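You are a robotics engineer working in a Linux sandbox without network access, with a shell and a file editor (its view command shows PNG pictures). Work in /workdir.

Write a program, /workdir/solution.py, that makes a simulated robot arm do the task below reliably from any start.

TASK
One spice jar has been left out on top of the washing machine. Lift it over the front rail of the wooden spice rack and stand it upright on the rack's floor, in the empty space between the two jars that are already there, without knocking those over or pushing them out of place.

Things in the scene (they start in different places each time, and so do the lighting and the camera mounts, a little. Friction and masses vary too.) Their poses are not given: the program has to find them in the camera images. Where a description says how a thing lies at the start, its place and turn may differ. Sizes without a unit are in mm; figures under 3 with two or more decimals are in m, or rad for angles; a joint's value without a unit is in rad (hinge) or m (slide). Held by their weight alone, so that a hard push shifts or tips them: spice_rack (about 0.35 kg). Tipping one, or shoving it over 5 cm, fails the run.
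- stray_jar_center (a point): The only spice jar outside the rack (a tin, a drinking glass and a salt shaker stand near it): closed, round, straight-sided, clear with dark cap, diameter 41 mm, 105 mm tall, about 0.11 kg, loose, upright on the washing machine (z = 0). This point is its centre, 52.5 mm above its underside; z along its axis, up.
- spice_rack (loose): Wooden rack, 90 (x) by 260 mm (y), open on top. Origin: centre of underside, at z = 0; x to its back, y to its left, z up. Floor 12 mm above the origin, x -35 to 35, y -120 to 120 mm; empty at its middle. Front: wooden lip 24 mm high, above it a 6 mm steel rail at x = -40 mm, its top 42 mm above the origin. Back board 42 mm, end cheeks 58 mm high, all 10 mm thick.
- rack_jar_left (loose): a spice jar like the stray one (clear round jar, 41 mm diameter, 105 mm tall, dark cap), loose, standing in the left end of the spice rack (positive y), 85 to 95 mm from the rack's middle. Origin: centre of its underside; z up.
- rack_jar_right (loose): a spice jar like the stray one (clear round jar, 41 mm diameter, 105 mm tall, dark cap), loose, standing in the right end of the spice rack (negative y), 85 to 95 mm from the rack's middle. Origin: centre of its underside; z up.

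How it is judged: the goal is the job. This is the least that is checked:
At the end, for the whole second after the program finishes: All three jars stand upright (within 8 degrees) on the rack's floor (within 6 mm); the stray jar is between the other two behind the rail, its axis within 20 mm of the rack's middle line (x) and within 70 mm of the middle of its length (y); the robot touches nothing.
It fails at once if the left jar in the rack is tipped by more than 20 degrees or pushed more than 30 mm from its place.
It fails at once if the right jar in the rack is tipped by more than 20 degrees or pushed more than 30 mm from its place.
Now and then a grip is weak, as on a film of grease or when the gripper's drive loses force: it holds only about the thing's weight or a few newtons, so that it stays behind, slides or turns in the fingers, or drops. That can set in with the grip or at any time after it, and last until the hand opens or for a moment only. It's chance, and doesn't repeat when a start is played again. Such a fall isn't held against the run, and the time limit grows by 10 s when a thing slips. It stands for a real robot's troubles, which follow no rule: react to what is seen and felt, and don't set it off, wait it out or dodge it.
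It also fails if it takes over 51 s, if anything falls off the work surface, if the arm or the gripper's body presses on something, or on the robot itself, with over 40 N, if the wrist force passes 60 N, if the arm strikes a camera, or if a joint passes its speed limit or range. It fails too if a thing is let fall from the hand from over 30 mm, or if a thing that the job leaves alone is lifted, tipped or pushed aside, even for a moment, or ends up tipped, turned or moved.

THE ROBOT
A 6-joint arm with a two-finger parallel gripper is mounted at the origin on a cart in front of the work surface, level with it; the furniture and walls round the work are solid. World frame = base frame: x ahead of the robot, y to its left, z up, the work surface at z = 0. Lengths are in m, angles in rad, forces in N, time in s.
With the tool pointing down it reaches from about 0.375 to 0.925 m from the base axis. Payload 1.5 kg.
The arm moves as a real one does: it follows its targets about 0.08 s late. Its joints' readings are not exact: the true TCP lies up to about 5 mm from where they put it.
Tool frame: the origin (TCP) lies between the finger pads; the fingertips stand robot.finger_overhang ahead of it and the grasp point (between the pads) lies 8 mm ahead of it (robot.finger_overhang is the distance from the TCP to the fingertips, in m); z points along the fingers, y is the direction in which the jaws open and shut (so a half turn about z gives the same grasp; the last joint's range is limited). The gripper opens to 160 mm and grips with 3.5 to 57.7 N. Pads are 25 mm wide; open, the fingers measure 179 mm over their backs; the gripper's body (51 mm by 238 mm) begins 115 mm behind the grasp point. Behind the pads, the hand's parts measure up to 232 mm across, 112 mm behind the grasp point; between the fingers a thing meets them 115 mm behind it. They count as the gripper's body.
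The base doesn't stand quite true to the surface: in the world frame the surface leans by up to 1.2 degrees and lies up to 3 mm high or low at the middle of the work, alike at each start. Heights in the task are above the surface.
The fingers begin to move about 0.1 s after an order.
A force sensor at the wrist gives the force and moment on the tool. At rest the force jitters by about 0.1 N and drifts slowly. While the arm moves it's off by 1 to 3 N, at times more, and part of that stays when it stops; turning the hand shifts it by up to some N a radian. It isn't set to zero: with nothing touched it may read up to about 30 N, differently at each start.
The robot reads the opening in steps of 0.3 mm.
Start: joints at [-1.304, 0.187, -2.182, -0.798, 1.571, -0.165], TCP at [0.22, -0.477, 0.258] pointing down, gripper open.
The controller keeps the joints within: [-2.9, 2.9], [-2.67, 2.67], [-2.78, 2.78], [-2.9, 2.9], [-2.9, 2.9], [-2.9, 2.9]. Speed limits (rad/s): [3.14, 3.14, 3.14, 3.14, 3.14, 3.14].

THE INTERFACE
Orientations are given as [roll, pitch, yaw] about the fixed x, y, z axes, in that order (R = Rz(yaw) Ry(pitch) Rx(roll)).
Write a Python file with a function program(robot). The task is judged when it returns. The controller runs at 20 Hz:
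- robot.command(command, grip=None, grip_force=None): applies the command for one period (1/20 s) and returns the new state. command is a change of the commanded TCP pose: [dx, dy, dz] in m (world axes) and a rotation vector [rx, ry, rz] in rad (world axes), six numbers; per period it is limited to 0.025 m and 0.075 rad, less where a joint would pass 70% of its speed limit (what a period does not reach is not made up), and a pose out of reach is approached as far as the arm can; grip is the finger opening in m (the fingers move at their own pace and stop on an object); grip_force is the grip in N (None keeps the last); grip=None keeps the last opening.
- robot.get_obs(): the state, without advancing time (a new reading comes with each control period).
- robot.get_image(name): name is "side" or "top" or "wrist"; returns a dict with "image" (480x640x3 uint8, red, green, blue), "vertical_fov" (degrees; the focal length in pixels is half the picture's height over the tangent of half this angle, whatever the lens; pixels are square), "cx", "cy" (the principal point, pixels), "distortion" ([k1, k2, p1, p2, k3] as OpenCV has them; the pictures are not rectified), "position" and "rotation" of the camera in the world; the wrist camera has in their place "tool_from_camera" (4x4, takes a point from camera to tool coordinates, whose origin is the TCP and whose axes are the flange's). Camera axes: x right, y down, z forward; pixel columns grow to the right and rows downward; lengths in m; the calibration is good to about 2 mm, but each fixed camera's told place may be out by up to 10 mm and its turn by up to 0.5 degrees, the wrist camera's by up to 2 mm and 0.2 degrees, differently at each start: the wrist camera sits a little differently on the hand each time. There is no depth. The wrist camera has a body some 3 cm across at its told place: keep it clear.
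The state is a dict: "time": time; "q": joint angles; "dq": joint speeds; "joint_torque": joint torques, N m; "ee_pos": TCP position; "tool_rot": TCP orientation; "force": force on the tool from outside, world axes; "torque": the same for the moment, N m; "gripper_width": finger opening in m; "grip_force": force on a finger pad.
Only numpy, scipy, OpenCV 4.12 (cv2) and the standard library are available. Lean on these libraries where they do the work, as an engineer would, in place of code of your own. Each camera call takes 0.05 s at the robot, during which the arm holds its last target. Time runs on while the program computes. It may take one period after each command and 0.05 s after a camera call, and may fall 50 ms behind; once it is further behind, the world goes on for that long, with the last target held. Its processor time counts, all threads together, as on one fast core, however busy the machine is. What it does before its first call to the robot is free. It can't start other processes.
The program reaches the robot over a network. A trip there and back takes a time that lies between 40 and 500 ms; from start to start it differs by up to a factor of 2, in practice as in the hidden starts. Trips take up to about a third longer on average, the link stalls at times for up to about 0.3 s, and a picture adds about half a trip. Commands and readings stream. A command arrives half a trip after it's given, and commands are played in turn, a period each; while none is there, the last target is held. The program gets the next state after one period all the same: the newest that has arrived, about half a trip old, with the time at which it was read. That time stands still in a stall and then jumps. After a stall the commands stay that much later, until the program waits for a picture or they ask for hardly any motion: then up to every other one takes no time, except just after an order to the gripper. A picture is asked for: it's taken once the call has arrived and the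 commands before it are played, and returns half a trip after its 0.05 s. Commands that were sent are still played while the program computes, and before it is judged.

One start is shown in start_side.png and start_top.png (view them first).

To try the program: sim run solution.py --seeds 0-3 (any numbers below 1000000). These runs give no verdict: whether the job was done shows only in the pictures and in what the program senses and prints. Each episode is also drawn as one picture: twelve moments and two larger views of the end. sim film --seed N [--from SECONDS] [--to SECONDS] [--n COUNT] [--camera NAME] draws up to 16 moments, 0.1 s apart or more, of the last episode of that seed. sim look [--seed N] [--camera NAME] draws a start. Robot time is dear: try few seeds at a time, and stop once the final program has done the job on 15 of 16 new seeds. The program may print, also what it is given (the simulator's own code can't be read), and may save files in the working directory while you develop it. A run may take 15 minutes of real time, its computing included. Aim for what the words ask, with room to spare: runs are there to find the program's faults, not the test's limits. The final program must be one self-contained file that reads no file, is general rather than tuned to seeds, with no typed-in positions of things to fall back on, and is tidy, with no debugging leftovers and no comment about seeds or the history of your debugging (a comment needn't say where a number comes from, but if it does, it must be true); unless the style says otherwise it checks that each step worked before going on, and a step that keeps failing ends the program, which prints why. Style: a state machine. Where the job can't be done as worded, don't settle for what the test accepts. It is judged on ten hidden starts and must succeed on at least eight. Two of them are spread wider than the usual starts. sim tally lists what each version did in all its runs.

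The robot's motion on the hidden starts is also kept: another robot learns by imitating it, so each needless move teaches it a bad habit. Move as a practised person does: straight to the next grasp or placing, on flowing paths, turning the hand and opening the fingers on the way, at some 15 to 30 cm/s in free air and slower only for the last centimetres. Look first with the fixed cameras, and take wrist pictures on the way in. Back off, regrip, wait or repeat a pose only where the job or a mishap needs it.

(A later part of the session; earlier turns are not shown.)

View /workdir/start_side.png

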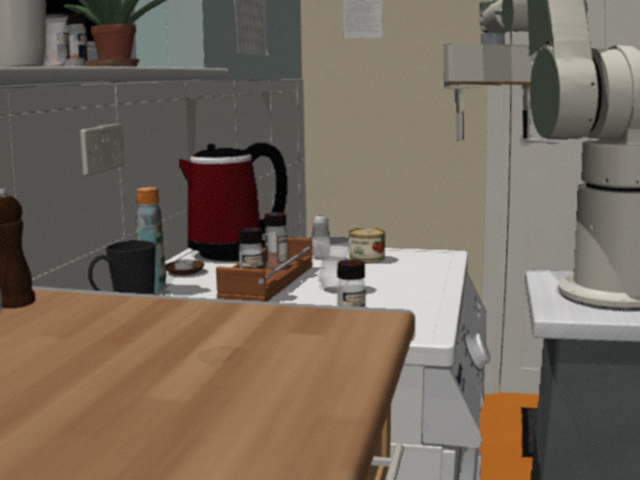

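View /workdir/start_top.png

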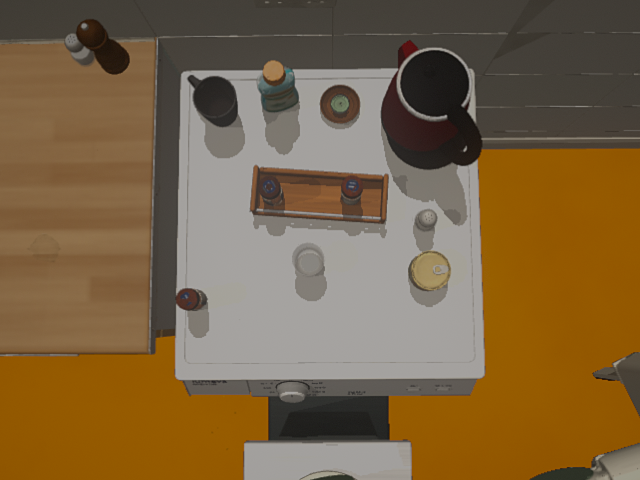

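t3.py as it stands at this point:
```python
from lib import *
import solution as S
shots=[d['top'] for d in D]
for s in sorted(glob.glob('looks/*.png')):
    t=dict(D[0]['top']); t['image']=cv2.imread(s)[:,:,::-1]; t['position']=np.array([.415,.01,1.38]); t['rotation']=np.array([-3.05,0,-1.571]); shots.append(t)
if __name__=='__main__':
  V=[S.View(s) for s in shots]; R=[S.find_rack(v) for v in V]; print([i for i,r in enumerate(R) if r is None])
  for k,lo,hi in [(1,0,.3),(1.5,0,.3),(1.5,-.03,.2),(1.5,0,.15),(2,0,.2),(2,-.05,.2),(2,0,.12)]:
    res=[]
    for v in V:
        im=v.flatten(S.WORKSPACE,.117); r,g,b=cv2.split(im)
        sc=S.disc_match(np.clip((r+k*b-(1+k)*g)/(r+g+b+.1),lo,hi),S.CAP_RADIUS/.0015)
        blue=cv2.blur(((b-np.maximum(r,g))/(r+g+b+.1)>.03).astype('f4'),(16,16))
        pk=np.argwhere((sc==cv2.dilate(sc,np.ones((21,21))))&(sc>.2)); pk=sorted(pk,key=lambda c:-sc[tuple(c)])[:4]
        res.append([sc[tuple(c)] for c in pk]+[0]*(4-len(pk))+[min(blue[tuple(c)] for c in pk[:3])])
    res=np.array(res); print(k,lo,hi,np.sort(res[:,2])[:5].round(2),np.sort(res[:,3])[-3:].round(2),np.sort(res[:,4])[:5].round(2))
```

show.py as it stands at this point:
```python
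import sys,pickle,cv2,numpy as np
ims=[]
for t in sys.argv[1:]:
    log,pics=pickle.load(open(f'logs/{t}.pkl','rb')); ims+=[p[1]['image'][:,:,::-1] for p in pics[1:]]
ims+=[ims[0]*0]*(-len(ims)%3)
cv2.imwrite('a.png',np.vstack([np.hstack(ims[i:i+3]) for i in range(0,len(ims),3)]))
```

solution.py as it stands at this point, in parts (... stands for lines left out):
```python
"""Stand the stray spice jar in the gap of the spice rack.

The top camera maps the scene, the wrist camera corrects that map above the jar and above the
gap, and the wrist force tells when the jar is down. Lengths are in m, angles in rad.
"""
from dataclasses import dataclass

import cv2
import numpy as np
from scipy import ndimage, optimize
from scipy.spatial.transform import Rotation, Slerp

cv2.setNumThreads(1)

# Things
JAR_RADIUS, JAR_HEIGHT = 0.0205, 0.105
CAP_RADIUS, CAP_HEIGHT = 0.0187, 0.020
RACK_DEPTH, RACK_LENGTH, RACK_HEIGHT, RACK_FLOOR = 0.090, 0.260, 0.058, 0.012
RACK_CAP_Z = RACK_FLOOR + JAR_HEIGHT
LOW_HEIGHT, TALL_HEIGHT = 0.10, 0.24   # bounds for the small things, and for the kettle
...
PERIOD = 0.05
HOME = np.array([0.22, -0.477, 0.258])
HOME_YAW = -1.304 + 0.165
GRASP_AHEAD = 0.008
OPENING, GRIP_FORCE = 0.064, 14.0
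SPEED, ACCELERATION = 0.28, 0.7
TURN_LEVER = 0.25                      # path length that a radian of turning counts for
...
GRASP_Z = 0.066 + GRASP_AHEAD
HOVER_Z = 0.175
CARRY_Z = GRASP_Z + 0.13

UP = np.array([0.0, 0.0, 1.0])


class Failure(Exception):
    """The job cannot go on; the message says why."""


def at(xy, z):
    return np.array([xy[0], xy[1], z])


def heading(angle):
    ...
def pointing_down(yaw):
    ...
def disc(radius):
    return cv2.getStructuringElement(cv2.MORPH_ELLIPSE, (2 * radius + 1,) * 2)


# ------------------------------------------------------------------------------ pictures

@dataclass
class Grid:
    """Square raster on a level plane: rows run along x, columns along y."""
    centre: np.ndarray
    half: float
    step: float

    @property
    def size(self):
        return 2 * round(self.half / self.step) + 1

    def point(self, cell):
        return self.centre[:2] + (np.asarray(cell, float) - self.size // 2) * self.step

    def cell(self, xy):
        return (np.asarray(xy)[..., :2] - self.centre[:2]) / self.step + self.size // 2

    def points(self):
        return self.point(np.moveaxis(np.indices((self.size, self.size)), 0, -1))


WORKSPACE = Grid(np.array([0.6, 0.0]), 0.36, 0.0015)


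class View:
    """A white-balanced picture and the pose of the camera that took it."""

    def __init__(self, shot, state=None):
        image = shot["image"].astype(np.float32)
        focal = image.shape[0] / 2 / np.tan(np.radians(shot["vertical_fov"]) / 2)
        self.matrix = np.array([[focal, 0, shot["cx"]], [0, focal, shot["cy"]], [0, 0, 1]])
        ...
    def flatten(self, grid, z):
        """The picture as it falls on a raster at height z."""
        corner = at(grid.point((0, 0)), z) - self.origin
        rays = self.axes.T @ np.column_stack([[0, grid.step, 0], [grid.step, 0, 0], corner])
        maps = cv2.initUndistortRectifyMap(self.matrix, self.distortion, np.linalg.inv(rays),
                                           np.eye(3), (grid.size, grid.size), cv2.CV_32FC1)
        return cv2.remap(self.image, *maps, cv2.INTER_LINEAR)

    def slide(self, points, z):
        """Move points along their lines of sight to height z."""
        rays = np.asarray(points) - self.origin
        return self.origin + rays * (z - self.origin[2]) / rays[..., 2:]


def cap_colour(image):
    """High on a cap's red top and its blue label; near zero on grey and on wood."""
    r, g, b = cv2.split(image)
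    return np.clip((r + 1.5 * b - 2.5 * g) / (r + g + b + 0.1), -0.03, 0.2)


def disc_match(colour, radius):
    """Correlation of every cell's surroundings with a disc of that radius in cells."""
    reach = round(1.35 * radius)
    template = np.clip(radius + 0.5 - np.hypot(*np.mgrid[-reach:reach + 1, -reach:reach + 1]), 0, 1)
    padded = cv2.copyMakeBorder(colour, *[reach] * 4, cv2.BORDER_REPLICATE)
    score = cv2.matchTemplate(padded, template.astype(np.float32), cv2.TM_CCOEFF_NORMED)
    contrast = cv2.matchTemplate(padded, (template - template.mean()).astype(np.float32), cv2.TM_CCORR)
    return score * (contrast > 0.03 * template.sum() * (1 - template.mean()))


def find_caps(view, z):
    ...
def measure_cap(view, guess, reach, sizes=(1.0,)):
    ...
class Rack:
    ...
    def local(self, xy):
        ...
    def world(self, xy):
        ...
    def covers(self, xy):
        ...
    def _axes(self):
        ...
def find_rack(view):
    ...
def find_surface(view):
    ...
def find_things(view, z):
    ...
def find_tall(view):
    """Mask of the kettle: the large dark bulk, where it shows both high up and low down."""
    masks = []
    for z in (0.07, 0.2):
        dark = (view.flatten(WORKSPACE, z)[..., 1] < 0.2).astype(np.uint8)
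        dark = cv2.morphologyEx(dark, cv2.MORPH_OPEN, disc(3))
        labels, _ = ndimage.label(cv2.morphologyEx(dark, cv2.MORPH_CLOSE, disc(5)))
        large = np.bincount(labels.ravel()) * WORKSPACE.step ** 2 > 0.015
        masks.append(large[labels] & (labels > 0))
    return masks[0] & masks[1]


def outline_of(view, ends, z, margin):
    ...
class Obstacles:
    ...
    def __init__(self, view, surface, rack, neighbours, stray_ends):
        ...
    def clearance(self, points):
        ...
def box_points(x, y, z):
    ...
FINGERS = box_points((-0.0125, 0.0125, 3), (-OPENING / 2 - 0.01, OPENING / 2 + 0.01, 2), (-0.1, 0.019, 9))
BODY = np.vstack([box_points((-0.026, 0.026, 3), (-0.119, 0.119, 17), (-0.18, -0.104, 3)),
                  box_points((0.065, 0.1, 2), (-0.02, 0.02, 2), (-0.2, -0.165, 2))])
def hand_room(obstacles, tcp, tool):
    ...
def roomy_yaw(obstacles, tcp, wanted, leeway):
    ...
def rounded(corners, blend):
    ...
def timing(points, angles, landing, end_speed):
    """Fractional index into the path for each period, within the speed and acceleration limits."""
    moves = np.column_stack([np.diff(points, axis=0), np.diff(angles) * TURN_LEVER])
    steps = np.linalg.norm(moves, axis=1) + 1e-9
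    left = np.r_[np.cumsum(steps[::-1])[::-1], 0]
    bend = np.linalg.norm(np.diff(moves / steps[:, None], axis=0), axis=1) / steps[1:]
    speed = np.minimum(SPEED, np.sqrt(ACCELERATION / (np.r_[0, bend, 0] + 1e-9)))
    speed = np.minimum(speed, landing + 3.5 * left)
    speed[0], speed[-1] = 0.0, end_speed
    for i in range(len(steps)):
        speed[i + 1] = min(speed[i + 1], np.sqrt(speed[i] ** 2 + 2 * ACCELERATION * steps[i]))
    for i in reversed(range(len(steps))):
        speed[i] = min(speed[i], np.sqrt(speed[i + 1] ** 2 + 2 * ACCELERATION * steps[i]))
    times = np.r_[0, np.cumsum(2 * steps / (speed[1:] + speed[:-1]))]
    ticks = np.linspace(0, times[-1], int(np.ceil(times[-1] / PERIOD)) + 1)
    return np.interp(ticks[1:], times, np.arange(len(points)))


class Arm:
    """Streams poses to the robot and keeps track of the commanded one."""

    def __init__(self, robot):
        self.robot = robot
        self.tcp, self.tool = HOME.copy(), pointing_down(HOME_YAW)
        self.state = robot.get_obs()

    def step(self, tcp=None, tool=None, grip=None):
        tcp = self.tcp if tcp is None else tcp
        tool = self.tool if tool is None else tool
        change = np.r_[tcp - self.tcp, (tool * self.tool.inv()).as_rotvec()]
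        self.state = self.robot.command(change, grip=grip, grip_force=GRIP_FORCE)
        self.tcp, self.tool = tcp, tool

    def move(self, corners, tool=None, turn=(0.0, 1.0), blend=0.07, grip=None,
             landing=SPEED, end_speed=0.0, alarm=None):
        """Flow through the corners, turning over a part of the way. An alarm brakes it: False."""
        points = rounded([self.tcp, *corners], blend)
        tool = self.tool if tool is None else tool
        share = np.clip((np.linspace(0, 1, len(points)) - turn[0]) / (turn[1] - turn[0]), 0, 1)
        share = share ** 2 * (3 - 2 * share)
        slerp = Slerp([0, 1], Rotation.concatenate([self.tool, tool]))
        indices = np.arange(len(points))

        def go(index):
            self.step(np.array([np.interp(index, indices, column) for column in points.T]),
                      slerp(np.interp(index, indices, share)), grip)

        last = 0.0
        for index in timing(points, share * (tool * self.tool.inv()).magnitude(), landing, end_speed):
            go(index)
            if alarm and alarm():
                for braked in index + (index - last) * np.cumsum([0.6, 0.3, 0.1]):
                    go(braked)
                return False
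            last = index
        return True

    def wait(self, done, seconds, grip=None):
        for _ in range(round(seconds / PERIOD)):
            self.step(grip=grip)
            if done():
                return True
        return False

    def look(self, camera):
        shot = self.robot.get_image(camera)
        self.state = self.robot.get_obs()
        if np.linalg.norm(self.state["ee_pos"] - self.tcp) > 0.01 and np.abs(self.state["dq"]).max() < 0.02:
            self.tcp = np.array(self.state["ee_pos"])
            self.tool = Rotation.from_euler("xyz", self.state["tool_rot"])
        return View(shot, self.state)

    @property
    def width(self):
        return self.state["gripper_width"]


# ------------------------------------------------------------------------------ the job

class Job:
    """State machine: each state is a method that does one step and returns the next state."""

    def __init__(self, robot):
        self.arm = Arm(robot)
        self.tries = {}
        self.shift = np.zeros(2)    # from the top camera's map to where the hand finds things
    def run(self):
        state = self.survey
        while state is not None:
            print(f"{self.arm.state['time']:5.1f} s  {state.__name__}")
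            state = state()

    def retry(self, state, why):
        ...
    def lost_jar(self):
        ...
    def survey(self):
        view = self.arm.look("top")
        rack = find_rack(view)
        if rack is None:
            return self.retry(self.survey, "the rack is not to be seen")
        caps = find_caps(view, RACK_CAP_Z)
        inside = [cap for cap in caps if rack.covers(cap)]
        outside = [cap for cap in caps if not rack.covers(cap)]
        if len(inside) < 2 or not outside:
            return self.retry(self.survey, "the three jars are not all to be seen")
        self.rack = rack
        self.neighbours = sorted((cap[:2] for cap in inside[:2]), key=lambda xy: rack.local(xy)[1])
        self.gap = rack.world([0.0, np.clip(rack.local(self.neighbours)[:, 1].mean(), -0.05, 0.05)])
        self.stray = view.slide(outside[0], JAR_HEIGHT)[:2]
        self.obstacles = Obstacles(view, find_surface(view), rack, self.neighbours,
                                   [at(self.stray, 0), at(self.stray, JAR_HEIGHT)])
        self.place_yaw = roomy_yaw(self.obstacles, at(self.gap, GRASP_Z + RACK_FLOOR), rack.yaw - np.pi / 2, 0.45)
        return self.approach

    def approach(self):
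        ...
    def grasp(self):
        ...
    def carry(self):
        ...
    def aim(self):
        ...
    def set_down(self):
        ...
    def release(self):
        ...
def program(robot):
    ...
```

```bash
cd /workdir; cat > solution.py <<'E'
"""Stand the stray spice jar in the gap of the spice rack.

The top camera maps the scene. The wrist camera corrects that map above the jar and before the
rail, where it also shows how the jar sits in the hand. The wrist force tells when the jar is down.

    survey > approach > inspect > grasp > carry > aim > set_down > release > inspect

A jar that slips is looked for and taken again; one that has fallen over is stood up first.
Lengths are in m, angles in rad, forces in N.
"""
from collections import Counter, deque
from dataclasses import dataclass

import cv2
import numpy as np
from scipy import ndimage, optimize
from scipy.spatial.transform import Rotation

cv2.setNumThreads(1)

# Things
JAR_RADIUS, JAR_HEIGHT = 0.0205, 0.105
CAP_RADIUS, CAP_HEIGHT = 0.019, 0.021
RACK_DEPTH, RACK_LENGTH, RACK_HEIGHT, RACK_FLOOR = 0.090, 0.260, 0.058, 0.012
RACK_CAP_Z = RACK_FLOOR + JAR_HEIGHT
LOW_HEIGHT, TALL_HEIGHT = 0.10, 0.24       # allowed for the small things, and for the kettle

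# Robot
PERIOD = 0.05
HOME, HOME_TURN = np.array([0.22, -0.477, 0.258]), np.array([-1.139, 0.0])
GRASP_AHEAD = 0.008
TOOL_LENGTH, WRIST_LINK, WRIST_OFFSET = 0.256, 0.207, 0.086
OPENING, GRIP_FORCE = 0.064, 12.0
SPEED, CREEP_SPEED, ACCELERATION = 0.27, 0.01, 0.7
TURN_LEVER = 0.25                          # path length that a radian of turning counts for
TOUCH_FORCE, BUMP_FORCE = 2.5, 7.0

# Plan
GRASP_Z = 0.074                            # TCP above the underside of the held jar
HOVER_Z, TRAVEL_Z = 0.175, 0.22            # TCP above the surface
LIFTS = (0.068, 0.085, 0.125, 0.14)        # choice of heights for the carried jar's underside
BEFORE_RAIL = 0.08                         # where the carry ends, in front of the rack's middle line
MAX_RETRIES = 3

UP = np.array([0.0, 0.0, 1.0])


class Failure(Exception):
    """The job cannot go on; the message says why."""


def at(xy, z):
    return np.array([xy[0], xy[1], z])


def heading(angle):
    return np.array([np.cos(angle), np.sin(angle)])


def distance(a, b):
    """Distance on the level."""
    return np.linalg.norm(np.asarray(a)[..., :2] - np.asarray(b)[..., :2], axis=-1)


def orientation(turn):
    """Tool orientation for a (yaw, pitch): jaws level, the hand leaning by pitch towards yaw."""
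    return Rotation.from_euler("xyz", [np.pi, turn[1], turn[0]])


def disc(radius):
    return cv2.getStructuringElement(cv2.MORPH_ELLIPSE, (2 * radius + 1,) * 2)


# ---------------------------------------------------------------------------------- pictures

@dataclass
class Grid:
    """Square raster on a level plane: rows run along x, columns along y."""
    centre: np.ndarray
    half: float
    step: float = 0.0015

    @property
    def size(self):
        return 2 * round(self.half / self.step) + 1

    def point(self, cell):
        return self.centre[:2] + (np.asarray(cell, float) - self.size // 2) * self.step

    def cell(self, xy):
        return (np.asarray(xy)[..., :2] - self.centre[:2]) / self.step + self.size // 2

    def points(self):
        return self.point(np.moveaxis(np.indices((self.size, self.size)), 0, -1))


WORKSPACE = Grid(np.array([0.6, 0.0]), 0.36)


class View:
    """A white-balanced picture and the pose of the camera that took it."""

    def __init__(self, shot, state=None):
        image = shot["image"].astype(np.float32)
        focal = image.shape[0] / 2 / np.tan(np.radians(shot["vertical_fov"]) / 2)
        self.matrix = np.array([[focal, 0, shot["cx"]], [0, focal, shot["cy"]], [0, 0, 1]])
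        self.distortion = np.asarray(shot["distortion"], float)
        if "tool_from_camera" in shot:
            mount = np.asarray(shot["tool_from_camera"])
            tool = Rotation.from_euler("xyz", state["tool_rot"])
            self.axes = tool.as_matrix() @ mount[:3, :3]
            self.origin = state["ee_pos"] + tool.apply(mount[:3, 3])
        else:
            self.axes = Rotation.from_euler("xyz", shot["rotation"]).as_matrix()
            self.origin = np.asarray(shot["position"])
        sample = image[::6, ::6].reshape(-1, 3)
        grey = sample[sample.min(1) >= 0.7 * sample.max(1)]
        white = np.median(grey[grey.sum(1) >= np.percentile(grey.sum(1), 70)], axis=0)
        self.image = cv2.GaussianBlur(image / np.maximum(white, 1), (0, 0), 0.7)

    def flatten(self, grid, z):
        """The picture as it falls on a raster at height z."""
        corner = at(grid.point((0, 0)), z) - self.origin
        rays = self.axes.T @ np.column_stack([[0, grid.step, 0], [grid.step, 0, 0], corner])
        maps = cv2.initUndistortRectifyMap(self.matrix, self.distortion, np.linalg.inv(rays),
                                           np.eye(3), (grid.size, grid.size), cv2.CV_32FC1)
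        return cv2.remap(self.image, *maps, cv2.INTER_LINEAR, borderMode=cv2.BORDER_REPLICATE)

    def slide(self, points, z):
        """Move points along their lines of sight to height z."""
        rays = np.asarray(points) - self.origin
        return self.origin + rays * (z - self.origin[2]) / rays[..., 2:]


def cap_colour(image):
    """High on a cap's red top and its blue label; near zero on grey and on wood."""
    r, g, b = cv2.split(image)
    return np.clip((r + 1.5 * b - 2.5 * g) / (r + g + b + 0.1), -0.03, 0.2)


def darkness(image):
    return -np.log(image.max(2) + 0.03)


def relief(image):
    """Fine detail, which things show and the edges of shadows do not."""
    light = np.log(image.sum(2) + 0.05)
    return cv2.morphologyEx(light, cv2.MORPH_CLOSE, disc(4)) - cv2.morphologyEx(light, cv2.MORPH_OPEN, disc(4))


def disc_match(colour, radius):
    """Correlation of every cell's surroundings with a disc of that radius in cells."""
    reach = round(1.35 * radius)
    offsets = np.mgrid[-reach:reach + 1, -reach:reach + 1]
    template = np.clip(radius + 0.5 - np.hypot(*offsets), 0, 1).astype(np.float32)
    padded = cv2.copyMakeBorder(colour, *[reach] * 4, cv2.BORDER_REPLICATE)
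    contrast = cv2.matchTemplate(padded, template, cv2.TM_CCOEFF) / (template.size * template.var())
    return cv2.matchTemplate(padded, template, cv2.TM_CCOEFF_NORMED) * (contrast > 0.03)


def find_caps(view):
    """Caps of the upright jars in the top view, the clearest first, put at a racked cap's height."""
    image = view.flatten(WORKSPACE, RACK_CAP_Z)
    radius = CAP_RADIUS / WORKSPACE.step
    score = disc_match(cap_colour(image), radius)
    r, g, b = cv2.split(image)
    blue = ((b - np.maximum(r, g)) / (r + g + b + 0.1) > 0.03).astype(np.float32)
    labelled = cv2.blur(blue, (round(1.3 * radius),) * 2) > 0.04
    peaks = np.argwhere((score == cv2.dilate(score, np.ones((21, 21)))) & (score > 0.65) & labelled)
    return [at(WORKSPACE.point(cell), RACK_CAP_Z) for cell in sorted(peaks, key=lambda c: -score[tuple(c)])]


def measure_cap(view, guess, reach, sizes=(1.0,)):
    """Centre of a cap's top near a guessed point, or None. Its apparent size gives its distance."""
    grid = Grid(guess, reach + 1.5 * CAP_RADIUS * max(sizes), 0.0005)
    colour = cv2.GaussianBlur(cap_colour(view.flatten(grid, guess[2])), (0, 0), 1.2)
    near = distance(grid.points(), guess) < reach
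    radii = CAP_RADIUS / grid.step * np.array(sizes)
    scores = np.array([disc_match(colour, radius) * near for radius in radii])
    if scores.max() < 0.6:
        return None
    size, *centre = np.unravel_index(scores.argmax(), scores.shape)
    spokes = heading(np.linspace(0, 2 * np.pi, 90, endpoint=False)).T
    samples = np.array(centre) + spokes[:, None] * radii[size] * np.linspace(0.8, 1.2, 61)[:, None]
    profiles = ndimage.map_coordinates(colour, np.moveaxis(samples, -1, 0), order=1)
    slopes = ndimage.gaussian_filter(profiles, (0.7, 3), order=(0, 1), mode=("wrap", "nearest"))
    rim = samples[np.arange(len(spokes)), slopes.argmin(1)]
    fit = optimize.least_squares(lambda c: distance(rim, c) - c[2], [*centre, radii[size]],
                                 loss="cauchy", f_scale=0.8)
    if np.mean(np.abs(fit.fun) < 2) < 0.5:
        return None
    ray = at(grid.point(fit.x[:2]), guess[2]) - view.origin
    return view.origin + ray * CAP_RADIUS / (fit.x[2] * grid.step)


def measure_fallen(view, guess, reach, angles):
    """Centre and foot-to-cap direction of a lying jar (a dark cap on a busy body), or None."""
    grid = Grid(guess, reach + 0.07)
    image = view.flatten(grid, JAR_RADIUS)
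    dark, busy = darkness(image), np.clip(relief(image) / 0.12, 0, 1)
    near = distance(grid.points(), guess) < reach
    offsets = Grid(np.zeros(2), 0.066).points()

    def contrast(feature, inner, outer):
        outer = outer & ~inner
        return cv2.filter2D(feature, -1, (inner / inner.sum() - outer / outer.sum()).astype(np.float32))

    best, found = 0.9, None
    for angle in angles:
        along, across = offsets @ heading(angle), np.abs(offsets @ heading(angle + np.pi / 2))
        off_cap = np.maximum(np.abs(along - (JAR_HEIGHT - CAP_HEIGHT) / 2) - CAP_HEIGHT / 2, across - CAP_RADIUS)
        beside = (along > -JAR_HEIGHT / 2) & (along < JAR_HEIGHT / 2 - CAP_HEIGHT)
        cap = contrast(dark, off_cap < 0, off_cap < 0.006)
        body = contrast(busy, beside & (across < JAR_RADIUS), beside & (across < JAR_RADIUS + 0.008))
        score = (0.7 * cap + body) * (near & (body > 0.15))
        if score.max() > best:
            best, found = score.max(), (grid.point(np.unravel_index(score.argmax(), score.shape)), angle)
    return found


def find_fallen(view, before):
    """A lying jar where the top view has grown darkest since an earlier one, or None."""
    now, then = (darkness(each.flatten(WORKSPACE, JAR_RADIUS)) for each in (view, before))
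    change = cv2.blur(now - then, (11, 11))
    place = WORKSPACE.point(np.unravel_index(change.argmax(), change.shape))
    return measure_fallen(view, place, 0.06, np.linspace(-np.pi, np.pi, 90, endpoint=False))


# ---------------------------------------------------------------------------------- the scene

@dataclass
class Rack:
    centre: np.ndarray
    yaw: float

    @property
    def axes(self):
        return np.column_stack([heading(self.yaw), heading(self.yaw + np.pi / 2)])

    def local(self, xy):
        return (np.asarray(xy)[..., :2] - self.centre) @ self.axes

    def world(self, xy):
        return self.centre + self.axes @ xy

    def covers(self, xy, margin=0.0):
        return np.all(np.abs(self.local(xy)) < [RACK_DEPTH / 2 + margin, RACK_LENGTH / 2 + margin], axis=-1)


def outlines(mask):
    return cv2.findContours(mask.astype(np.uint8), cv2.RETR_EXTERNAL, cv2.CHAIN_APPROX_SIMPLE)[0]


def morph(mask, operation, radius):
    return cv2.morphologyEx(mask.astype(np.uint8), operation, disc(radius)) > 0


def larger_than(mask, area):
    labels, _ = ndimage.label(mask)
    return (np.bincount(labels.ravel()) * WORKSPACE.step ** 2 > area)[labels] & mask


def distance_to(mask):
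    return cv2.distanceTransform((~mask).astype(np.uint8), cv2.DIST_L2, 5) * WORKSPACE.step


def find_rack(view):
    """The wooden patch of the rack's size, flattened at half the height of its back board."""
    r, g, b = cv2.split(view.flatten(WORKSPACE, 0.021))
    wood = ((r - b) / (r + g + b + 0.1) > 0.14) & (r > 1.2 * g) & (g > 1.1 * b) & (b > 0.08 * r)
    best, least = None, 0.04
    for outline in outlines(morph(wood, cv2.MORPH_CLOSE, 4)):
        corners = WORKSPACE.point(cv2.boxPoints(cv2.minAreaRect(outline))[:, ::-1])
        short, long = sorted(np.diff(corners[:3], axis=0), key=np.linalg.norm)
        misfit = np.hypot(np.linalg.norm(short) - RACK_DEPTH, np.linalg.norm(long) - RACK_LENGTH)
        if misfit < least:
            best, least = Rack(corners.mean(0), float(np.arctan(-long[0] / long[1]))), misfit
    return best


def find_surface(image):
    """Mask of the washing machine's top: the hull of the broad white patches."""
    white = (image.min(2) > 0.7) & (image.min(2) > 0.8 * image.max(2))
    white = larger_than(morph(morph(white, cv2.MORPH_CLOSE, 2), cv2.MORPH_OPEN, 6), 0.01)
    hull = cv2.convexHull(np.vstack(outlines(white)))
    return cv2.fillConvexPoly(np.zeros(white.shape, np.uint8), hull, 1) > 0


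def find_tall(view):
    """Mask of the kettle: the large dark bulk, where it shows both high up and low down."""
    masks = []
    for z in (0.07, 0.2):
        dark = morph(view.flatten(WORKSPACE, z)[..., 1] < 0.23, cv2.MORPH_OPEN, 5)
        masks.append(larger_than(morph(dark, cv2.MORPH_CLOSE, 5), 0.015))
    return masks[0] & masks[1]


class Obstacles:
    """Everything in the top view but the stray jar, as footprints of a few heights."""

    def __init__(self, view, rack, neighbours, stray_ends):
        z, points = LOW_HEIGHT / 2, WORKSPACE.points()
        image = view.flatten(WORKSPACE, z)
        self.from_edge = distance_to(~find_surface(image))
        ends = np.rint(WORKSPACE.cell(view.slide(stray_ends, z))).astype(int)[:, ::-1].tolist()
        stray = distance_to(cv2.line(np.zeros(image.shape[:2], np.uint8), *ends, 1) > 0) < JAR_RADIUS + 0.007
        low = morph((relief(image) > 0.04) | (image.min(2) < 0.6 * image.max(2)), cv2.MORPH_OPEN, 1)
        low = larger_than(low & (self.from_edge > 0.032) & ~stray & ~rack.covers(points, 0.012), 1e-4)
        jars = np.any([distance(points, xy) < JAR_RADIUS for xy in neighbours], axis=0)
        self.layers = [(RACK_HEIGHT, distance_to(rack.covers(points))), (LOW_HEIGHT, distance_to(low) - 0.005),
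                       (RACK_CAP_Z, distance_to(jars)), (TALL_HEIGHT, distance_to(find_tall(view)))]

    def clearance(self, points, radius=0.0):
        """Least distance from any obstacle of level discs round the points."""
        cells = tuple(np.clip(np.rint(WORKSPACE.cell(points)).astype(int), 0, WORKSPACE.size - 1).T)
        return min(np.hypot(np.maximum(away[cells] - radius, 0), np.maximum(points[:, 2] - height, 0)).min()
                   for height, away in self.layers)

    def free_spots(self):
        """Places well in from the edge with space round them."""
        free = np.all([away > 0.06 for _, away in self.layers], axis=0) & (self.from_edge > 0.06)
        return WORKSPACE.points()[::16, ::16][free[::16, ::16]]


# ---------------------------------------------------------------------------------- planning

def box_points(*spans):
    return np.stack(np.meshgrid(*(np.linspace(*span) for span in spans)), -1).reshape(-1, 3)


FINGERS = box_points((-0.0125, 0.0125, 3), (-OPENING / 2 - 0.01, OPENING / 2 + 0.01, 2), (-0.1, 0.019, 9))
BODY = np.vstack([box_points((-0.026, 0.026, 3), (-0.119, 0.119, 17), (-0.18, -0.104, 3)),
                  box_points((0.065, 0.1, 2), (-0.02, 0.02, 2), (-0.2, -0.165, 2))])    # with the camera


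def hand_room(obstacles, tcp, turn):
    """Room round the open hand and the wrist as a share of what is wanted; 0 if out of the arm's range."""
    tool = orientation(turn)
    side, _, ahead = tool.as_matrix().T
    wrist = tcp - TOOL_LENGTH * ahead
    azimuth = np.arctan2(wrist[1], wrist[0]) - np.arcsin(min(WRIST_OFFSET / np.hypot(*wrist[:2]), 1))
    outward = at(heading(azimuth), 0)
    link = (ahead @ outward) * UP - ahead[2] * outward
    link /= np.linalg.norm(link)
    forearm_end = wrist - WRIST_LINK * link
    body = tcp + tool.apply(BODY)
    folded = forearm_end @ outward < (0.155 if forearm_end[2] > 0.27 else 0.18)
    twisted = link @ side < np.cos(2.7) or abs(turn[0] - azimuth) > np.pi
    if folded or twisted or min(wrist[2], forearm_end[2]) < 0.15 or body[:, 2].min() < 0.07:
        return 0.0
    return min(obstacles.clearance(tcp + tool.apply(FINGERS)) / 0.008, obstacles.clearance(body) / 0.025,
               obstacles.clearance(np.linspace(wrist, forearm_end, 6) - 0.055 * UP, 0.055) / 0.025, 1.0)


def roomy_yaw(obstacles, tcp, wanted, leeway):
    """The yaw near the wanted one that best leaves the upright hand room."""
    return max(wanted + np.linspace(-leeway, leeway, 19),
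               key=lambda yaw: hand_room(obstacles, tcp, (yaw, 0.0)) - 0.15 * abs(yaw - wanted))


def plan_carry(obstacles, start, end):
    """The lowest of the lifts at which the jar goes clear from start to end."""
    rooms = []
    for lift in LIFTS:
        path = rounded([start, at(start, lift), at(end, lift)], 0.55 * lift)
        rooms.append(obstacles.clearance(path[distance(path, start) >= min(0.004, distance(end, start) / 2)],
                                         JAR_RADIUS))
    return next(lift for lift, room in zip(LIFTS, rooms) if room >= min(0.015, max(rooms) - 0.001))


def lying_grasp(centre, angle, along, turn):
    """TCP that puts the pads on a lying jar, that far from its centre towards its cap."""
    return at(centre + along * heading(angle), JAR_RADIUS + 0.005) - GRASP_AHEAD * orientation(turn).apply(UP)


def plan_pick(obstacles, centre, angle):
    """(along, turn) for a lying jar, or None. The hand leans towards the cap if there is room."""
    options = []
    for lean in (0.78, 0.61, 0.44, 0.0):
        for along in (0.0, 0.012, -0.012, 0.026):
            for half_turns in (-1, 0, 1):
                turn = np.array([angle + half_turns * np.pi, -lean if half_turns else lean])
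                room = hand_room(obstacles, lying_grasp(centre, angle, along, turn), turn)
                if room > 0.3:
                    merit = min(room, 0.8) + 0.3 * (lean > 0) + 0.1 * lean - 3 * abs(along) + 0.03 * np.sign(turn[1])
                    options.append((merit - 0.01 * abs(turn[0]), along, turn))
    return max(options, key=lambda option: option[0])[1:] if options else None


def plan_stand(obstacles, centre, along, turn, cap_side):
    """(spot, TCP, turn) to stand up the held lying jar, or None.

    After an upright grasp, which cannot stand it up, to lay it where a leaning one has room.
    """
    upright = turn[1] != 0
    options = []
    for spot in sorted(obstacles.free_spots(), key=lambda xy: distance(xy, centre)):
        if hand_room(obstacles, at(spot, GRASP_Z), (-np.pi / 2, 0.0)) < 1:
            continue
        for yaw in np.arctan2(spot[1], spot[0]) + np.outer((-1, 1), (1.2, 1.6, 2.0)).ravel():
            if upright:
                end = np.array([yaw, turn[1] - cap_side * np.pi / 2])
                tcp = (at(spot + cap_side * 0.005 * -heading(yaw), JAR_HEIGHT / 2 + along)
                       - GRASP_AHEAD * orientation(end).apply(UP))
                room = hand_room(obstacles, tcp, end)
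            else:
                end, angle = np.array([yaw, 0.0]), yaw + (cap_side < 0) * np.pi
                tcp, next_turn = lying_grasp(spot, angle, along, end), (yaw, cap_side * 0.61)
                room = min(hand_room(obstacles, tcp, end),
                           hand_room(obstacles, lying_grasp(spot, angle, 0.0, next_turn), next_turn))
            if room > 0.7:
                options.append((room - 0.1 * abs(yaw - turn[0]) - distance(spot, centre), spot, tcp, end))
        if len(options) >= 30:
            break
    return max(options, key=lambda option: option[0])[1:] if options else None


# ---------------------------------------------------------------------------------- motion

def rounded(corners, blend):
    """Evenly spaced points along a polyline whose corners are rounded off."""
    pieces, start = [], corners[0]
    t = np.linspace(0, 1, 200, endpoint=False)[:, None]
    for corner, after in zip(corners[1:-1], corners[2:]):
        share = 1.0 if after is corners[-1] else 0.5
        enter = corner + (start - corner) * min(1.0, blend / (np.linalg.norm(start - corner) + 1e-9))
        leave = corner + (after - corner) * min(share, blend / (np.linalg.norm(after - corner) + 1e-9))
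        pieces += [start + (enter - start) * t, (1 - t) ** 2 * enter + 2 * t * (1 - t) * corner + t ** 2 * leave]
        start = leave
    dense = np.vstack(pieces + [start + (corners[-1] - start) * t, corners[-1]])
    length = np.r_[0, np.cumsum(np.linalg.norm(np.diff(dense, axis=0), axis=1) + 1e-9)]
    even = np.linspace(0, length[-1], 200)
    return np.column_stack([np.interp(even, length, column) for column in dense.T])


def timing(path, landing, end_speed):
    """Fractional index into the path for each period, within the speed and acceleration limits."""
    moves = np.diff(path, axis=0)
    steps = np.linalg.norm(moves, axis=1) + 1e-9
    left = np.r_[np.cumsum(steps[::-1])[::-1], 0]
    bend = np.linalg.norm(np.diff(moves / steps[:, None], axis=0), axis=1) / steps[1:]
    speed = np.minimum(SPEED, np.sqrt(ACCELERATION / (np.r_[0, bend, 0] + 1e-9)))
    speed = np.minimum(speed, landing + 4 * left)
    speed[0], speed[-1] = 0.0, end_speed
    for i in range(len(steps)):
        speed[i + 1] = min(speed[i + 1], np.sqrt(speed[i] ** 2 + 2 * ACCELERATION * steps[i]))
    for i in reversed(range(len(steps))):
        speed[i] = min(speed[i], np.sqrt(speed[i + 1] ** 2 + 2 * ACCELERATION * steps[i]))
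    times = np.r_[0, np.cumsum(2 * steps / (speed[1:] + speed[:-1]))]
    ticks = np.linspace(0, times[-1], int(np.ceil(times[-1] / PERIOD)) + 1)[1:]
    i = np.minimum(np.searchsorted(times, ticks) - 1, len(steps) - 1)
    now = np.interp(ticks, times, speed)
    return i + (speed[i] + now) / 2 * (ticks - times[i]) / steps[i]


class Arm:
    """Streams poses to the robot and keeps track of the commanded one."""

    def __init__(self, robot):
        self.robot = robot
        self.tcp, self.turn = HOME.copy(), HOME_TURN.copy()
        self.state = robot.get_obs()
        self.recent_force = deque([self.state["force"][2]], maxlen=9)

    @property
    def width(self):
        return self.state["gripper_width"]

    @property
    def empty(self):
        return self.width < 0.033

    def step(self, tcp, turn, grip=None):
        spin = (orientation(turn) * orientation(self.turn).inv()).as_rotvec()
        self.state = self.robot.command(np.r_[tcp - self.tcp, spin], grip=grip, grip_force=GRIP_FORCE)
        self.tcp, self.turn = tcp, turn
        self.recent_force.append(self.state["force"][2])

    def move(self, corners, turn=None, over=(0.0, 1.0), blend=0.05, grip=None,
             landing=SPEED, end_speed=0.0, alarm=None):
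        """Flow through the corners, turning over a part of the way. False if the alarm stopped it."""
        points = rounded([self.tcp, *corners], blend)
        turn = self.turn if turn is None else np.asarray(turn)
        share = np.clip((np.linspace(0, 1, len(points)) - over[0]) / (over[1] - over[0]), 0, 1)
        turns = self.turn + np.outer(share ** 2 * (3 - 2 * share), turn - self.turn)
        poses = np.hstack([points, turns])

        def go(index):
            pose = np.array([np.interp(index, np.arange(len(poses)), column) for column in poses.T])
            self.step(pose[:3], pose[3:], grip)

        last = 0.0
        for index in timing(np.hstack([points, turns * TURN_LEVER]), landing, end_speed):
            go(index)
            if alarm and alarm():
                for braking in index + (index - last) * np.cumsum([0.5, 0.15]):
                    go(braking)
                return False
            last = index
        return True

    def bump_alarm(self):
        """An alarm for being pushed up, measured from the force of now."""
        free = np.median(self.recent_force)
        return lambda: self.state["force"][2] - free > BUMP_FORCE

    def creep(self, lowest):
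        """Sink until the load is borne from below, or to the lowest height that can be needed."""
        free = np.median(self.recent_force)
        while self.tcp[2] > lowest and not self.empty:
            if self.state["force"][2] - free > TOUCH_FORCE:
                self.step(at(self.tcp, self.state["ee_pos"][2]), self.turn)
                return
            lagging = self.state["ee_pos"][2] - self.tcp[2] > 0.012
            self.step(self.tcp - (0.2 if lagging else 1) * CREEP_SPEED * PERIOD * UP, self.turn)

    def fingers(self, grip, done):
        """Order an opening and hold still until done. False if that takes too long."""
        for _ in range(round(1.3 / PERIOD)):
            self.step(self.tcp, self.turn, grip)
            if done():
                return True
        return False

    def close(self):
        """Close the fingers. True if they press firmly on something as wide as the jar."""
        def firm():
            return self.state["grip_force"] > 0.6 * GRIP_FORCE and self.width < 2 * JAR_RADIUS + 0.003
        return self.fingers(0.0, lambda: self.empty or firm()) and not self.empty

    def open(self):
        if not self.fingers(OPENING, lambda: self.width > 2 * JAR_RADIUS + 0.004):
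            raise Failure("the fingers do not open")

    def look(self, camera):
        shot = self.robot.get_image(camera)
        self.state = self.robot.get_obs()
        return View(shot, self.state)


# ---------------------------------------------------------------------------------- the job

class Job:
    """State machine: each state is a method that does one step and returns the next state."""

    def __init__(self, robot):
        self.arm = Arm(robot)
        self.retries = Counter()
        self.first_view = self.rack = self.neighbours = self.gap = self.obstacles = self.place_yaw = None
        self.shift = np.zeros(2)    # from the top camera's map to where the hand finds things
        self.level = 0.0            # height at which the hand finds the surface
        self.foot = None            # centre of the standing jar's underside
        self.mapped = None          # its place on the map, as long as it has not been touched since
        self.cap_over_tcp = None    # how high its cap sat in the hand when grasped
        self.spot = None            # TCP at which the held jar will stand
        self.fallen = None          # centre and direction of the lying jar, on the map
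        self.standing = None        # plan for putting the lying jar down again

    def run(self):
        state = self.survey
        while state is not None:
            print(f"{self.arm.state['time']:5.1f} s  {state.__name__}")
            state = state()
        print("The jar stands in the rack.")

    def retry(self, state, why):
        self.retries[why] += 1
        if self.retries[why] > MAX_RETRIES:
            raise Failure(why)
        print(f"         {why}")
        return state

    def on_map(self, point):
        return point - at(self.shift, self.level)

    def sight_rack(self, view):
        """Correct the map by a jar in the rack. False if the wrist picture shows neither."""
        for xy in self.neighbours:
            cap = measure_cap(view, at(xy + self.shift, self.level + RACK_CAP_Z), 0.016)
            if cap is not None:
                self.shift = cap[:2] - xy
                return True
        return False

    def in_place(self, cap):
        x, y, z = *self.rack.local(self.on_map(cap)), self.on_map(cap)[2]
        right, left = self.rack.local(self.neighbours)[:, 1]
        return (abs(x) < 0.016 and abs(y) < 0.06 and abs(z - RACK_CAP_Z) < 0.018
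                and right + 2 * JAR_RADIUS < y < left - 2 * JAR_RADIUS)

    # The plain job

    def survey(self):
        """Map the scene with the top camera."""
        view = self.arm.look("top")
        rack, caps = find_rack(view), find_caps(view)
        if rack is None:
            return self.retry(self.survey, "the rack is not to be seen")
        racked = [cap for cap in caps if rack.covers(cap)]
        if len(racked) < 2:
            return self.retry(self.survey, "two standing jars are not to be seen in the rack")
        if self.neighbours is not None:
            racked.sort(key=lambda cap: distance(self.neighbours, cap).min())
        self.rack = rack
        self.neighbours = np.array(sorted(racked[:2], key=lambda cap: rack.local(cap)[1]))[:, :2]
        self.gap = rack.world([0.0, np.clip(rack.local(self.neighbours)[:, 1].mean(), -0.05, 0.05)])

        strays = racked[2:] + [view.slide(cap, JAR_HEIGHT) for cap in caps if not rack.covers(cap)]
        self.first_view = self.first_view or view
        self.fallen = None if strays else find_fallen(view, self.first_view)
        if strays:
            ends = [strays[0] - JAR_HEIGHT * UP, strays[0]]
            self.mapped, self.foot = ends[0][:2], ends[0] + at(self.shift, self.level)
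        elif self.fallen:
            centre, angle = self.fallen
            ends = [at(centre + way * 0.042 * heading(angle), JAR_RADIUS) for way in (-1, 1)]
        else:
            return self.retry(self.survey, "the stray jar is not to be seen")
        self.obstacles = Obstacles(view, rack, self.neighbours, ends)
        self.place_yaw = roomy_yaw(self.obstacles, at(self.gap, RACK_FLOOR + GRASP_Z), rack.yaw - np.pi / 2, 0.45)
        return self.approach if strays else self.pick_fallen

    def approach(self):
        """Bring the open hand above the standing jar, turned for the grasp."""
        arm = self.arm
        yaw = roomy_yaw(self.obstacles, self.on_map(self.foot) + GRASP_Z * UP, self.place_yaw, 1.2)
        above = self.foot + HOVER_Z * UP
        corners = [above]
        if distance(arm.tcp, above) > 0.2:
            corners.insert(0, at(above, TRAVEL_Z))
        rise = arm.tcp[2] < HOVER_Z - 0.01
        if rise:
            corners.insert(0, at(arm.tcp, corners[0][2]))
        arm.move(corners, (yaw, 0.0), over=(0.3 * rise, 1.0), blend=0.04 if rise else 0.12, grip=OPENING)
        return self.inspect

    def inspect(self):
        """Measure the jar from above: either it stands in its place or it is to be grasped."""
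        view = self.arm.look("wrist")
        mapped, self.mapped = self.mapped, None
        cap = measure_cap(view, self.foot + JAR_HEIGHT * UP, 0.035)
        if cap is None or distance(self.neighbours, self.on_map(cap)).min() < JAR_RADIUS:
            return self.retry(self.withdraw, "the jar does not stand where it was expected")
        base = 0.0
        if self.rack.covers(self.on_map(cap)):
            self.sight_rack(view)
            if self.in_place(cap):
                return None
            base = RACK_FLOOR
        elif mapped is not None:
            self.shift, self.level = cap[:2] - mapped, np.clip(cap[2] - JAR_HEIGHT, -0.008, 0.008)
        self.foot = at(cap, self.level + base)
        self.cap_over_tcp = cap[2] - self.foot[2] - GRASP_Z
        return self.retry(self.grasp, "the jar does not stand well in the rack") if base else self.grasp

    def grasp(self):
        arm = self.arm
        if not arm.move([at(self.foot, arm.tcp[2] - 0.025), self.foot + GRASP_Z * UP],
                        blend=0.025, landing=0.04, alarm=arm.bump_alarm()):
            return self.retry(self.approach, "the fingers met something on the way down")
        return self.grip

    def grip(self):
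        if self.arm.close():
            return self.carry
        missed = self.arm.empty
        self.arm.open()
        if missed:
            return self.retry(self.approach, "the fingers closed on nothing")
        return self.retry(self.grip, "the grip is not firm")

    def carry(self):
        """Take the jar to just in front of the gap, from where the wrist camera sees the right-hand jar."""
        arm = self.arm
        side = min(self.rack.local(self.gap)[1], self.rack.local(self.neighbours[0])[1] + 0.07)
        end = self.rack.world([-BEFORE_RAIL, side])
        lift = plan_carry(self.obstacles, self.on_map(self.foot), end)
        z = self.level + lift + GRASP_Z
        if not arm.move([at(arm.tcp, z), at(end + self.shift, z)], (self.place_yaw, 0.0), over=(0.25, 1.0),
                        blend=0.55 * lift, alarm=lambda: arm.empty):
            return self.slipped
        return self.aim

    def aim(self):
        """Check how the jar sits in the hand, and sight the rack."""
        arm = self.arm
        view = arm.look("wrist")
        if arm.empty:
            return self.slipped
        tcp = arm.state["ee_pos"]
        cap = measure_cap(view, tcp + self.cap_over_tcp * UP, 0.026, (0.72, 0.8, 0.9, 1.0))
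        if cap is None or distance(cap, tcp) > 0.012:
            return self.retry(self.put_back, "the jar has turned in the fingers")
        if not self.sight_rack(view):
            return self.retry(self.aim, "the wrist camera sees neither jar in the rack")
        slid = tcp[2] + self.cap_over_tcp - cap[2]
        if slid > 0.008:
            print(f"         the jar has slid down by {1000 * slid:.0f} mm")
        self.spot = at(self.gap + self.shift, self.level + RACK_FLOOR + GRASP_Z + (slid + 0.004) * (slid > 0.008))
        return self.set_down

    def set_down(self):
        """Go over the rail and sink until the jar stands."""
        arm = self.arm
        z = max(arm.tcp[2], self.spot[2] - RACK_FLOOR + LIFTS[0])
        corners = [at(self.spot, z), self.spot + 0.003 * UP]
        if z > arm.tcp[2] + 0.005:
            corners.insert(0, at(arm.tcp, z))
        bumped = arm.bump_alarm()
        arrived = arm.move(corners, blend=0.045, landing=CREEP_SPEED, end_speed=CREEP_SPEED,
                           alarm=lambda: arm.empty or bumped())
        if arrived:
            arm.creep(self.spot[2] - 0.014)
        if arm.empty:
            return self.slipped
        if not arrived and distance(arm.state["ee_pos"], self.spot) > 0.008:
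            return self.retry(self.put_back, "the jar met something on the way in")
        self.foot = at(self.spot, self.level + RACK_FLOOR)
        return self.release

    def release(self):
        self.arm.open()
        self.arm.move([self.foot + HOVER_Z * UP])
        return self.inspect

    # Mishaps

    def slipped(self):
        """Look for the jar where the hand was when it lost it."""
        place = self.arm.state["ee_pos"]
        if distance(place, self.foot) > 0.05:
            self.foot = at(place, self.level + RACK_FLOOR * self.rack.covers(self.on_map(place)))
        return self.retry(self.approach, "the jar slipped from the hand")

    def put_back(self):
        """Set a badly held jar down where it came from, to grasp it afresh."""
        arm = self.arm
        z = self.level + LIFTS[-1] + GRASP_Z
        above = self.foot + (GRASP_Z + 0.04) * UP
        if arm.move([at(arm.tcp, z), at(above, z), above], landing=CREEP_SPEED, end_speed=CREEP_SPEED,
                    alarm=lambda: arm.empty):
            arm.creep(self.foot[2] + GRASP_Z - 0.02)
        return self.slipped if arm.empty else self.release

    def withdraw(self):
        """Get out of the top camera's view."""
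        self.arm.move([at(self.arm.tcp, TRAVEL_Z + 0.02), HOME], HOME_TURN, over=(0.1, 1.0), grip=OPENING)
        return self.survey

    def pick_fallen(self):
        """Measure the lying jar from above and grasp it across its body."""
        arm = self.arm
        centre, angle = self.fallen
        pick = plan_pick(self.obstacles, centre, angle)
        if pick is None:
            raise Failure("the jar has fallen where the hand has no room to grasp it")
        along, turn = pick
        arm.move([at(centre + self.shift, TRAVEL_Z - 0.02)], (turn[0], 0.0), grip=OPENING)
        seen = measure_fallen(arm.look("wrist"), centre + self.shift, 0.025, angle + np.linspace(-0.3, 0.3, 21))
        if seen is None:
            return self.retry(self.withdraw, "the jar does not lie where it was expected")
        cap_side = np.sign(np.cos(turn[0] - angle))
        turn = turn + [seen[1] - angle, 0.0]
        self.standing = plan_stand(self.obstacles, centre, along, turn, cap_side)
        if self.standing is None:
            raise Failure("there is no free place to stand the fallen jar up")
        tcp = lying_grasp(*seen, along, turn) + self.level * UP
        if arm.move([at(tcp, HOVER_Z - 0.03), tcp], turn, over=(0.0, 0.5), blend=0.02, landing=0.015,
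                    alarm=arm.bump_alarm()) and arm.close():
            self.fallen = self.standing[0], self.standing[2][0] + (cap_side < 0) * np.pi
            return self.stand_up
        arm.open()
        arm.move([at(arm.tcp, HOVER_Z)])
        return self.retry(self.withdraw, "the grasp of the lying jar failed")

    def stand_up(self):
        """Turn the jar in the air and put it down on a free spot."""
        arm = self.arm
        spot, tcp, turn = self.standing
        tcp = tcp + at(self.shift, self.level)
        z = TRAVEL_Z - 0.02
        bumped = None
        if arm.move([at(arm.tcp, z), at(tcp, z), at(tcp, z - 0.03)], turn, over=(0.4, 1.0), blend=0.03,
                    alarm=lambda: arm.empty):
            bumped = arm.bump_alarm()
            if arm.move([tcp + 0.008 * UP], landing=CREEP_SPEED, end_speed=CREEP_SPEED,
                        alarm=lambda: arm.empty or bumped()):
                arm.creep(tcp[2] - 0.014)
        if arm.empty:
            arm.move([at(arm.tcp, TRAVEL_Z)])
            return self.retry(self.withdraw, "the jar slipped from the hand")
        arm.open()
        if turn[1] == 0:
            arm.move([at(arm.tcp, HOVER_Z)])
            self.fallen = spot, (self.fallen[1] + np.pi) % (2 * np.pi) - np.pi
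            return self.retry(self.pick_fallen, "the jar was laid down afresh for a leaning grasp")
        self.foot = at(spot + self.shift, self.level)
        arm.move([at(arm.tcp, HOVER_Z - 0.015)])
        return self.approach


def program(robot):
    try:
        Job(robot).run()
    except Failure as failure:
        print(f"Stopped: {failure}.")
E
cat > t6.py <<'E'
from t3 import *
from solution import *
import time
from collections import Counter
C=Counter(); out=[]
for i,s in enumerate(shots):
    t=time.process_time()
    v=View(s); r=find_rack(v); caps=find_caps(v)
    ins=np.array(sorted([c[:2] for c in caps if r.covers(c)],key=lambda c:r.local(c)[1])); o=[c for c in caps if not r.covers(c)]
    st=v.slide(o[0],.105); ob=Obstacles(v,r,ins,[at(st,0),st])
    gy_=r.local(ins)[:,1].mean(); gap=r.world([0,gy_])
    py=roomy_yaw(ob,at(gap,.086),r.yaw-np.pi/2,.45); gy=roomy_yaw(ob,at(st,.074),py,1.2)
    end=r.world([-.08,min(gy_,r.local(ins[0])[1]+.07)]); lift=plan_carry(ob,at(st,0),end); C[lift]+=1
    rm=hand_room(ob,at(st,.074),(gy,0)); rp=hand_room(ob,at(gap,.086),(py,0))
    if len(caps)!=3 or abs(py-r.yaw+np.pi/2)>.01 or abs(gy-py)>.01 or rm<1 or rp<1: print(i,len(caps),st.round(2),round(py-r.yaw+np.pi/2,2),round(gy-py,2),round(rm,2),round(rp,2),round(time.process_time()-t,2))
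    im=np.clip(v.flatten(WORKSPACE,.05)*200,0,255).astype('u1')
    for (h,dist),c in zip(ob.layers,[(0,255,0),(255,0,0),(0,0,255),(255,0,255)]): cv2.drawContours(im,outlines(dist<=0),-1,c,2)
    a,b=[tuple(WORKSPACE.cell(p).astype(int)[::-1].tolist()) for p in (st,end)]
    cv2.line(im,a,b,(0,200,0) if lift<.1 else (255,120,0),5)
    im=cv2.resize(im[400:70:-1,440:40:-1,::-1],(200,165),interpolation=cv2.INTER_AREA); cv2.putText(im,str(i),(2,160),0,.4,(0,0,0)); out.append(im)
print(C)
out+=[out[0]*0]*(-len(out)%10)
cv2.imwrite('a.png',np.vstack([np.hstack(out[i:i+10]) for i in range(0,len(out),10)]))
for t in ('20995','61722','53636','70723'):
    log,pics=pickle.load(open(f'logs/{t}.pkl','rb')); v0,v=View(pics[0][1]),View(pics[3][1])
    t0=time.process_time(); f=find_fallen(v,v0); print(t,f,len(find_caps(v)),time.process_time()-t0)
    if f:
        r=find_rack(v); ob=Obstacles(v,r,[c[:2] for c in find_caps(v)],[at(f[0]+w*.042*heading(f[1]),.02) for w in (-1,1)])
        p=plan_pick(ob,*f); print('  ',p, p and plan_stand(ob,f[0],*p,np.sign(np.cos(p[1][0]-f[1]))),time.process_time()-t0)
E
OMP_NUM_THREADS=1 python3 t6.py
```

View /workdir/a.png

```text
9 3 [0.43 0.04 0.1 ] 0.05 0.0 1.0 1.0 0.13
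19 3 [ 0.53 -0.19  0.1 ] 0.0 0.8 1.0 1.0 0.12
21 3 [ 0.51 -0.22  0.1 ] 0.0 -0.27 1.0 1.0 0.12
22 3 [ 0.59 -0.1   0.1 ] 0.0 0.27 1.0 1.0 0.12
26 3 [ 0.36 -0.25  0.1 ] 0.0 0.53 1.0 1.0 0.13
28 3 [ 0.54 -0.15  0.1 ] 0.0 -0.93 1.0 1.0 0.12
31 3 [0.56 0.1  0.1 ] 0.0 0.27 1.0 1.0 0.12
33 3 [ 0.54 -0.12  0.1 ] 0.0 1.2 0.95 1.0 0.12
35 3 [ 0.52 -0.19  0.1 ] 0.0 -0.27 1.0 1.0 0.12
39 3 [ 0.59 -0.22  0.1 ] 0.0 -0.8 1.0 1.0 0.13
Traceback (most recent call last):
  File "/workdir/t6.py", line 10, in <module>
    st=v.slide(o[0],.105); ob=Obstacles(v,r,ins,[at(st,0),st])
                              ~~~~~~~~~^^^^^^^^^^^^^^^^^^^^^^^
  File "/workdir/solution.py", line 311, in __init__
    (RACK_CAP_Z, distance_to(jars)), (TALL_HEIGHT, distance_to(find_tall(view)))]
                 ~~~~~~~~~~~^^^^^^
  File "/workdir/solution.py", line 264, in distance_to
    return cv2.distanceTransform((~mask).astype(np.uint8), cv2.DIST_L2, 5) * WORKSPACE.step
           ~~~~~~~~~~~~~~~~~~~~~^^^^^^^^^^^^^^^^^^^^^^^^^^^^^^^^^^^^^^^^^^
cv2.error: OpenCV(4.12.0) :-1: error: (-5:Bad argument) in function 'distanceTransform'
> Overload resolution failed:
>  - src is not a numpy array, neither a scalar
>  - Expected Ptr<cv::UMat> for argument 'src'
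```

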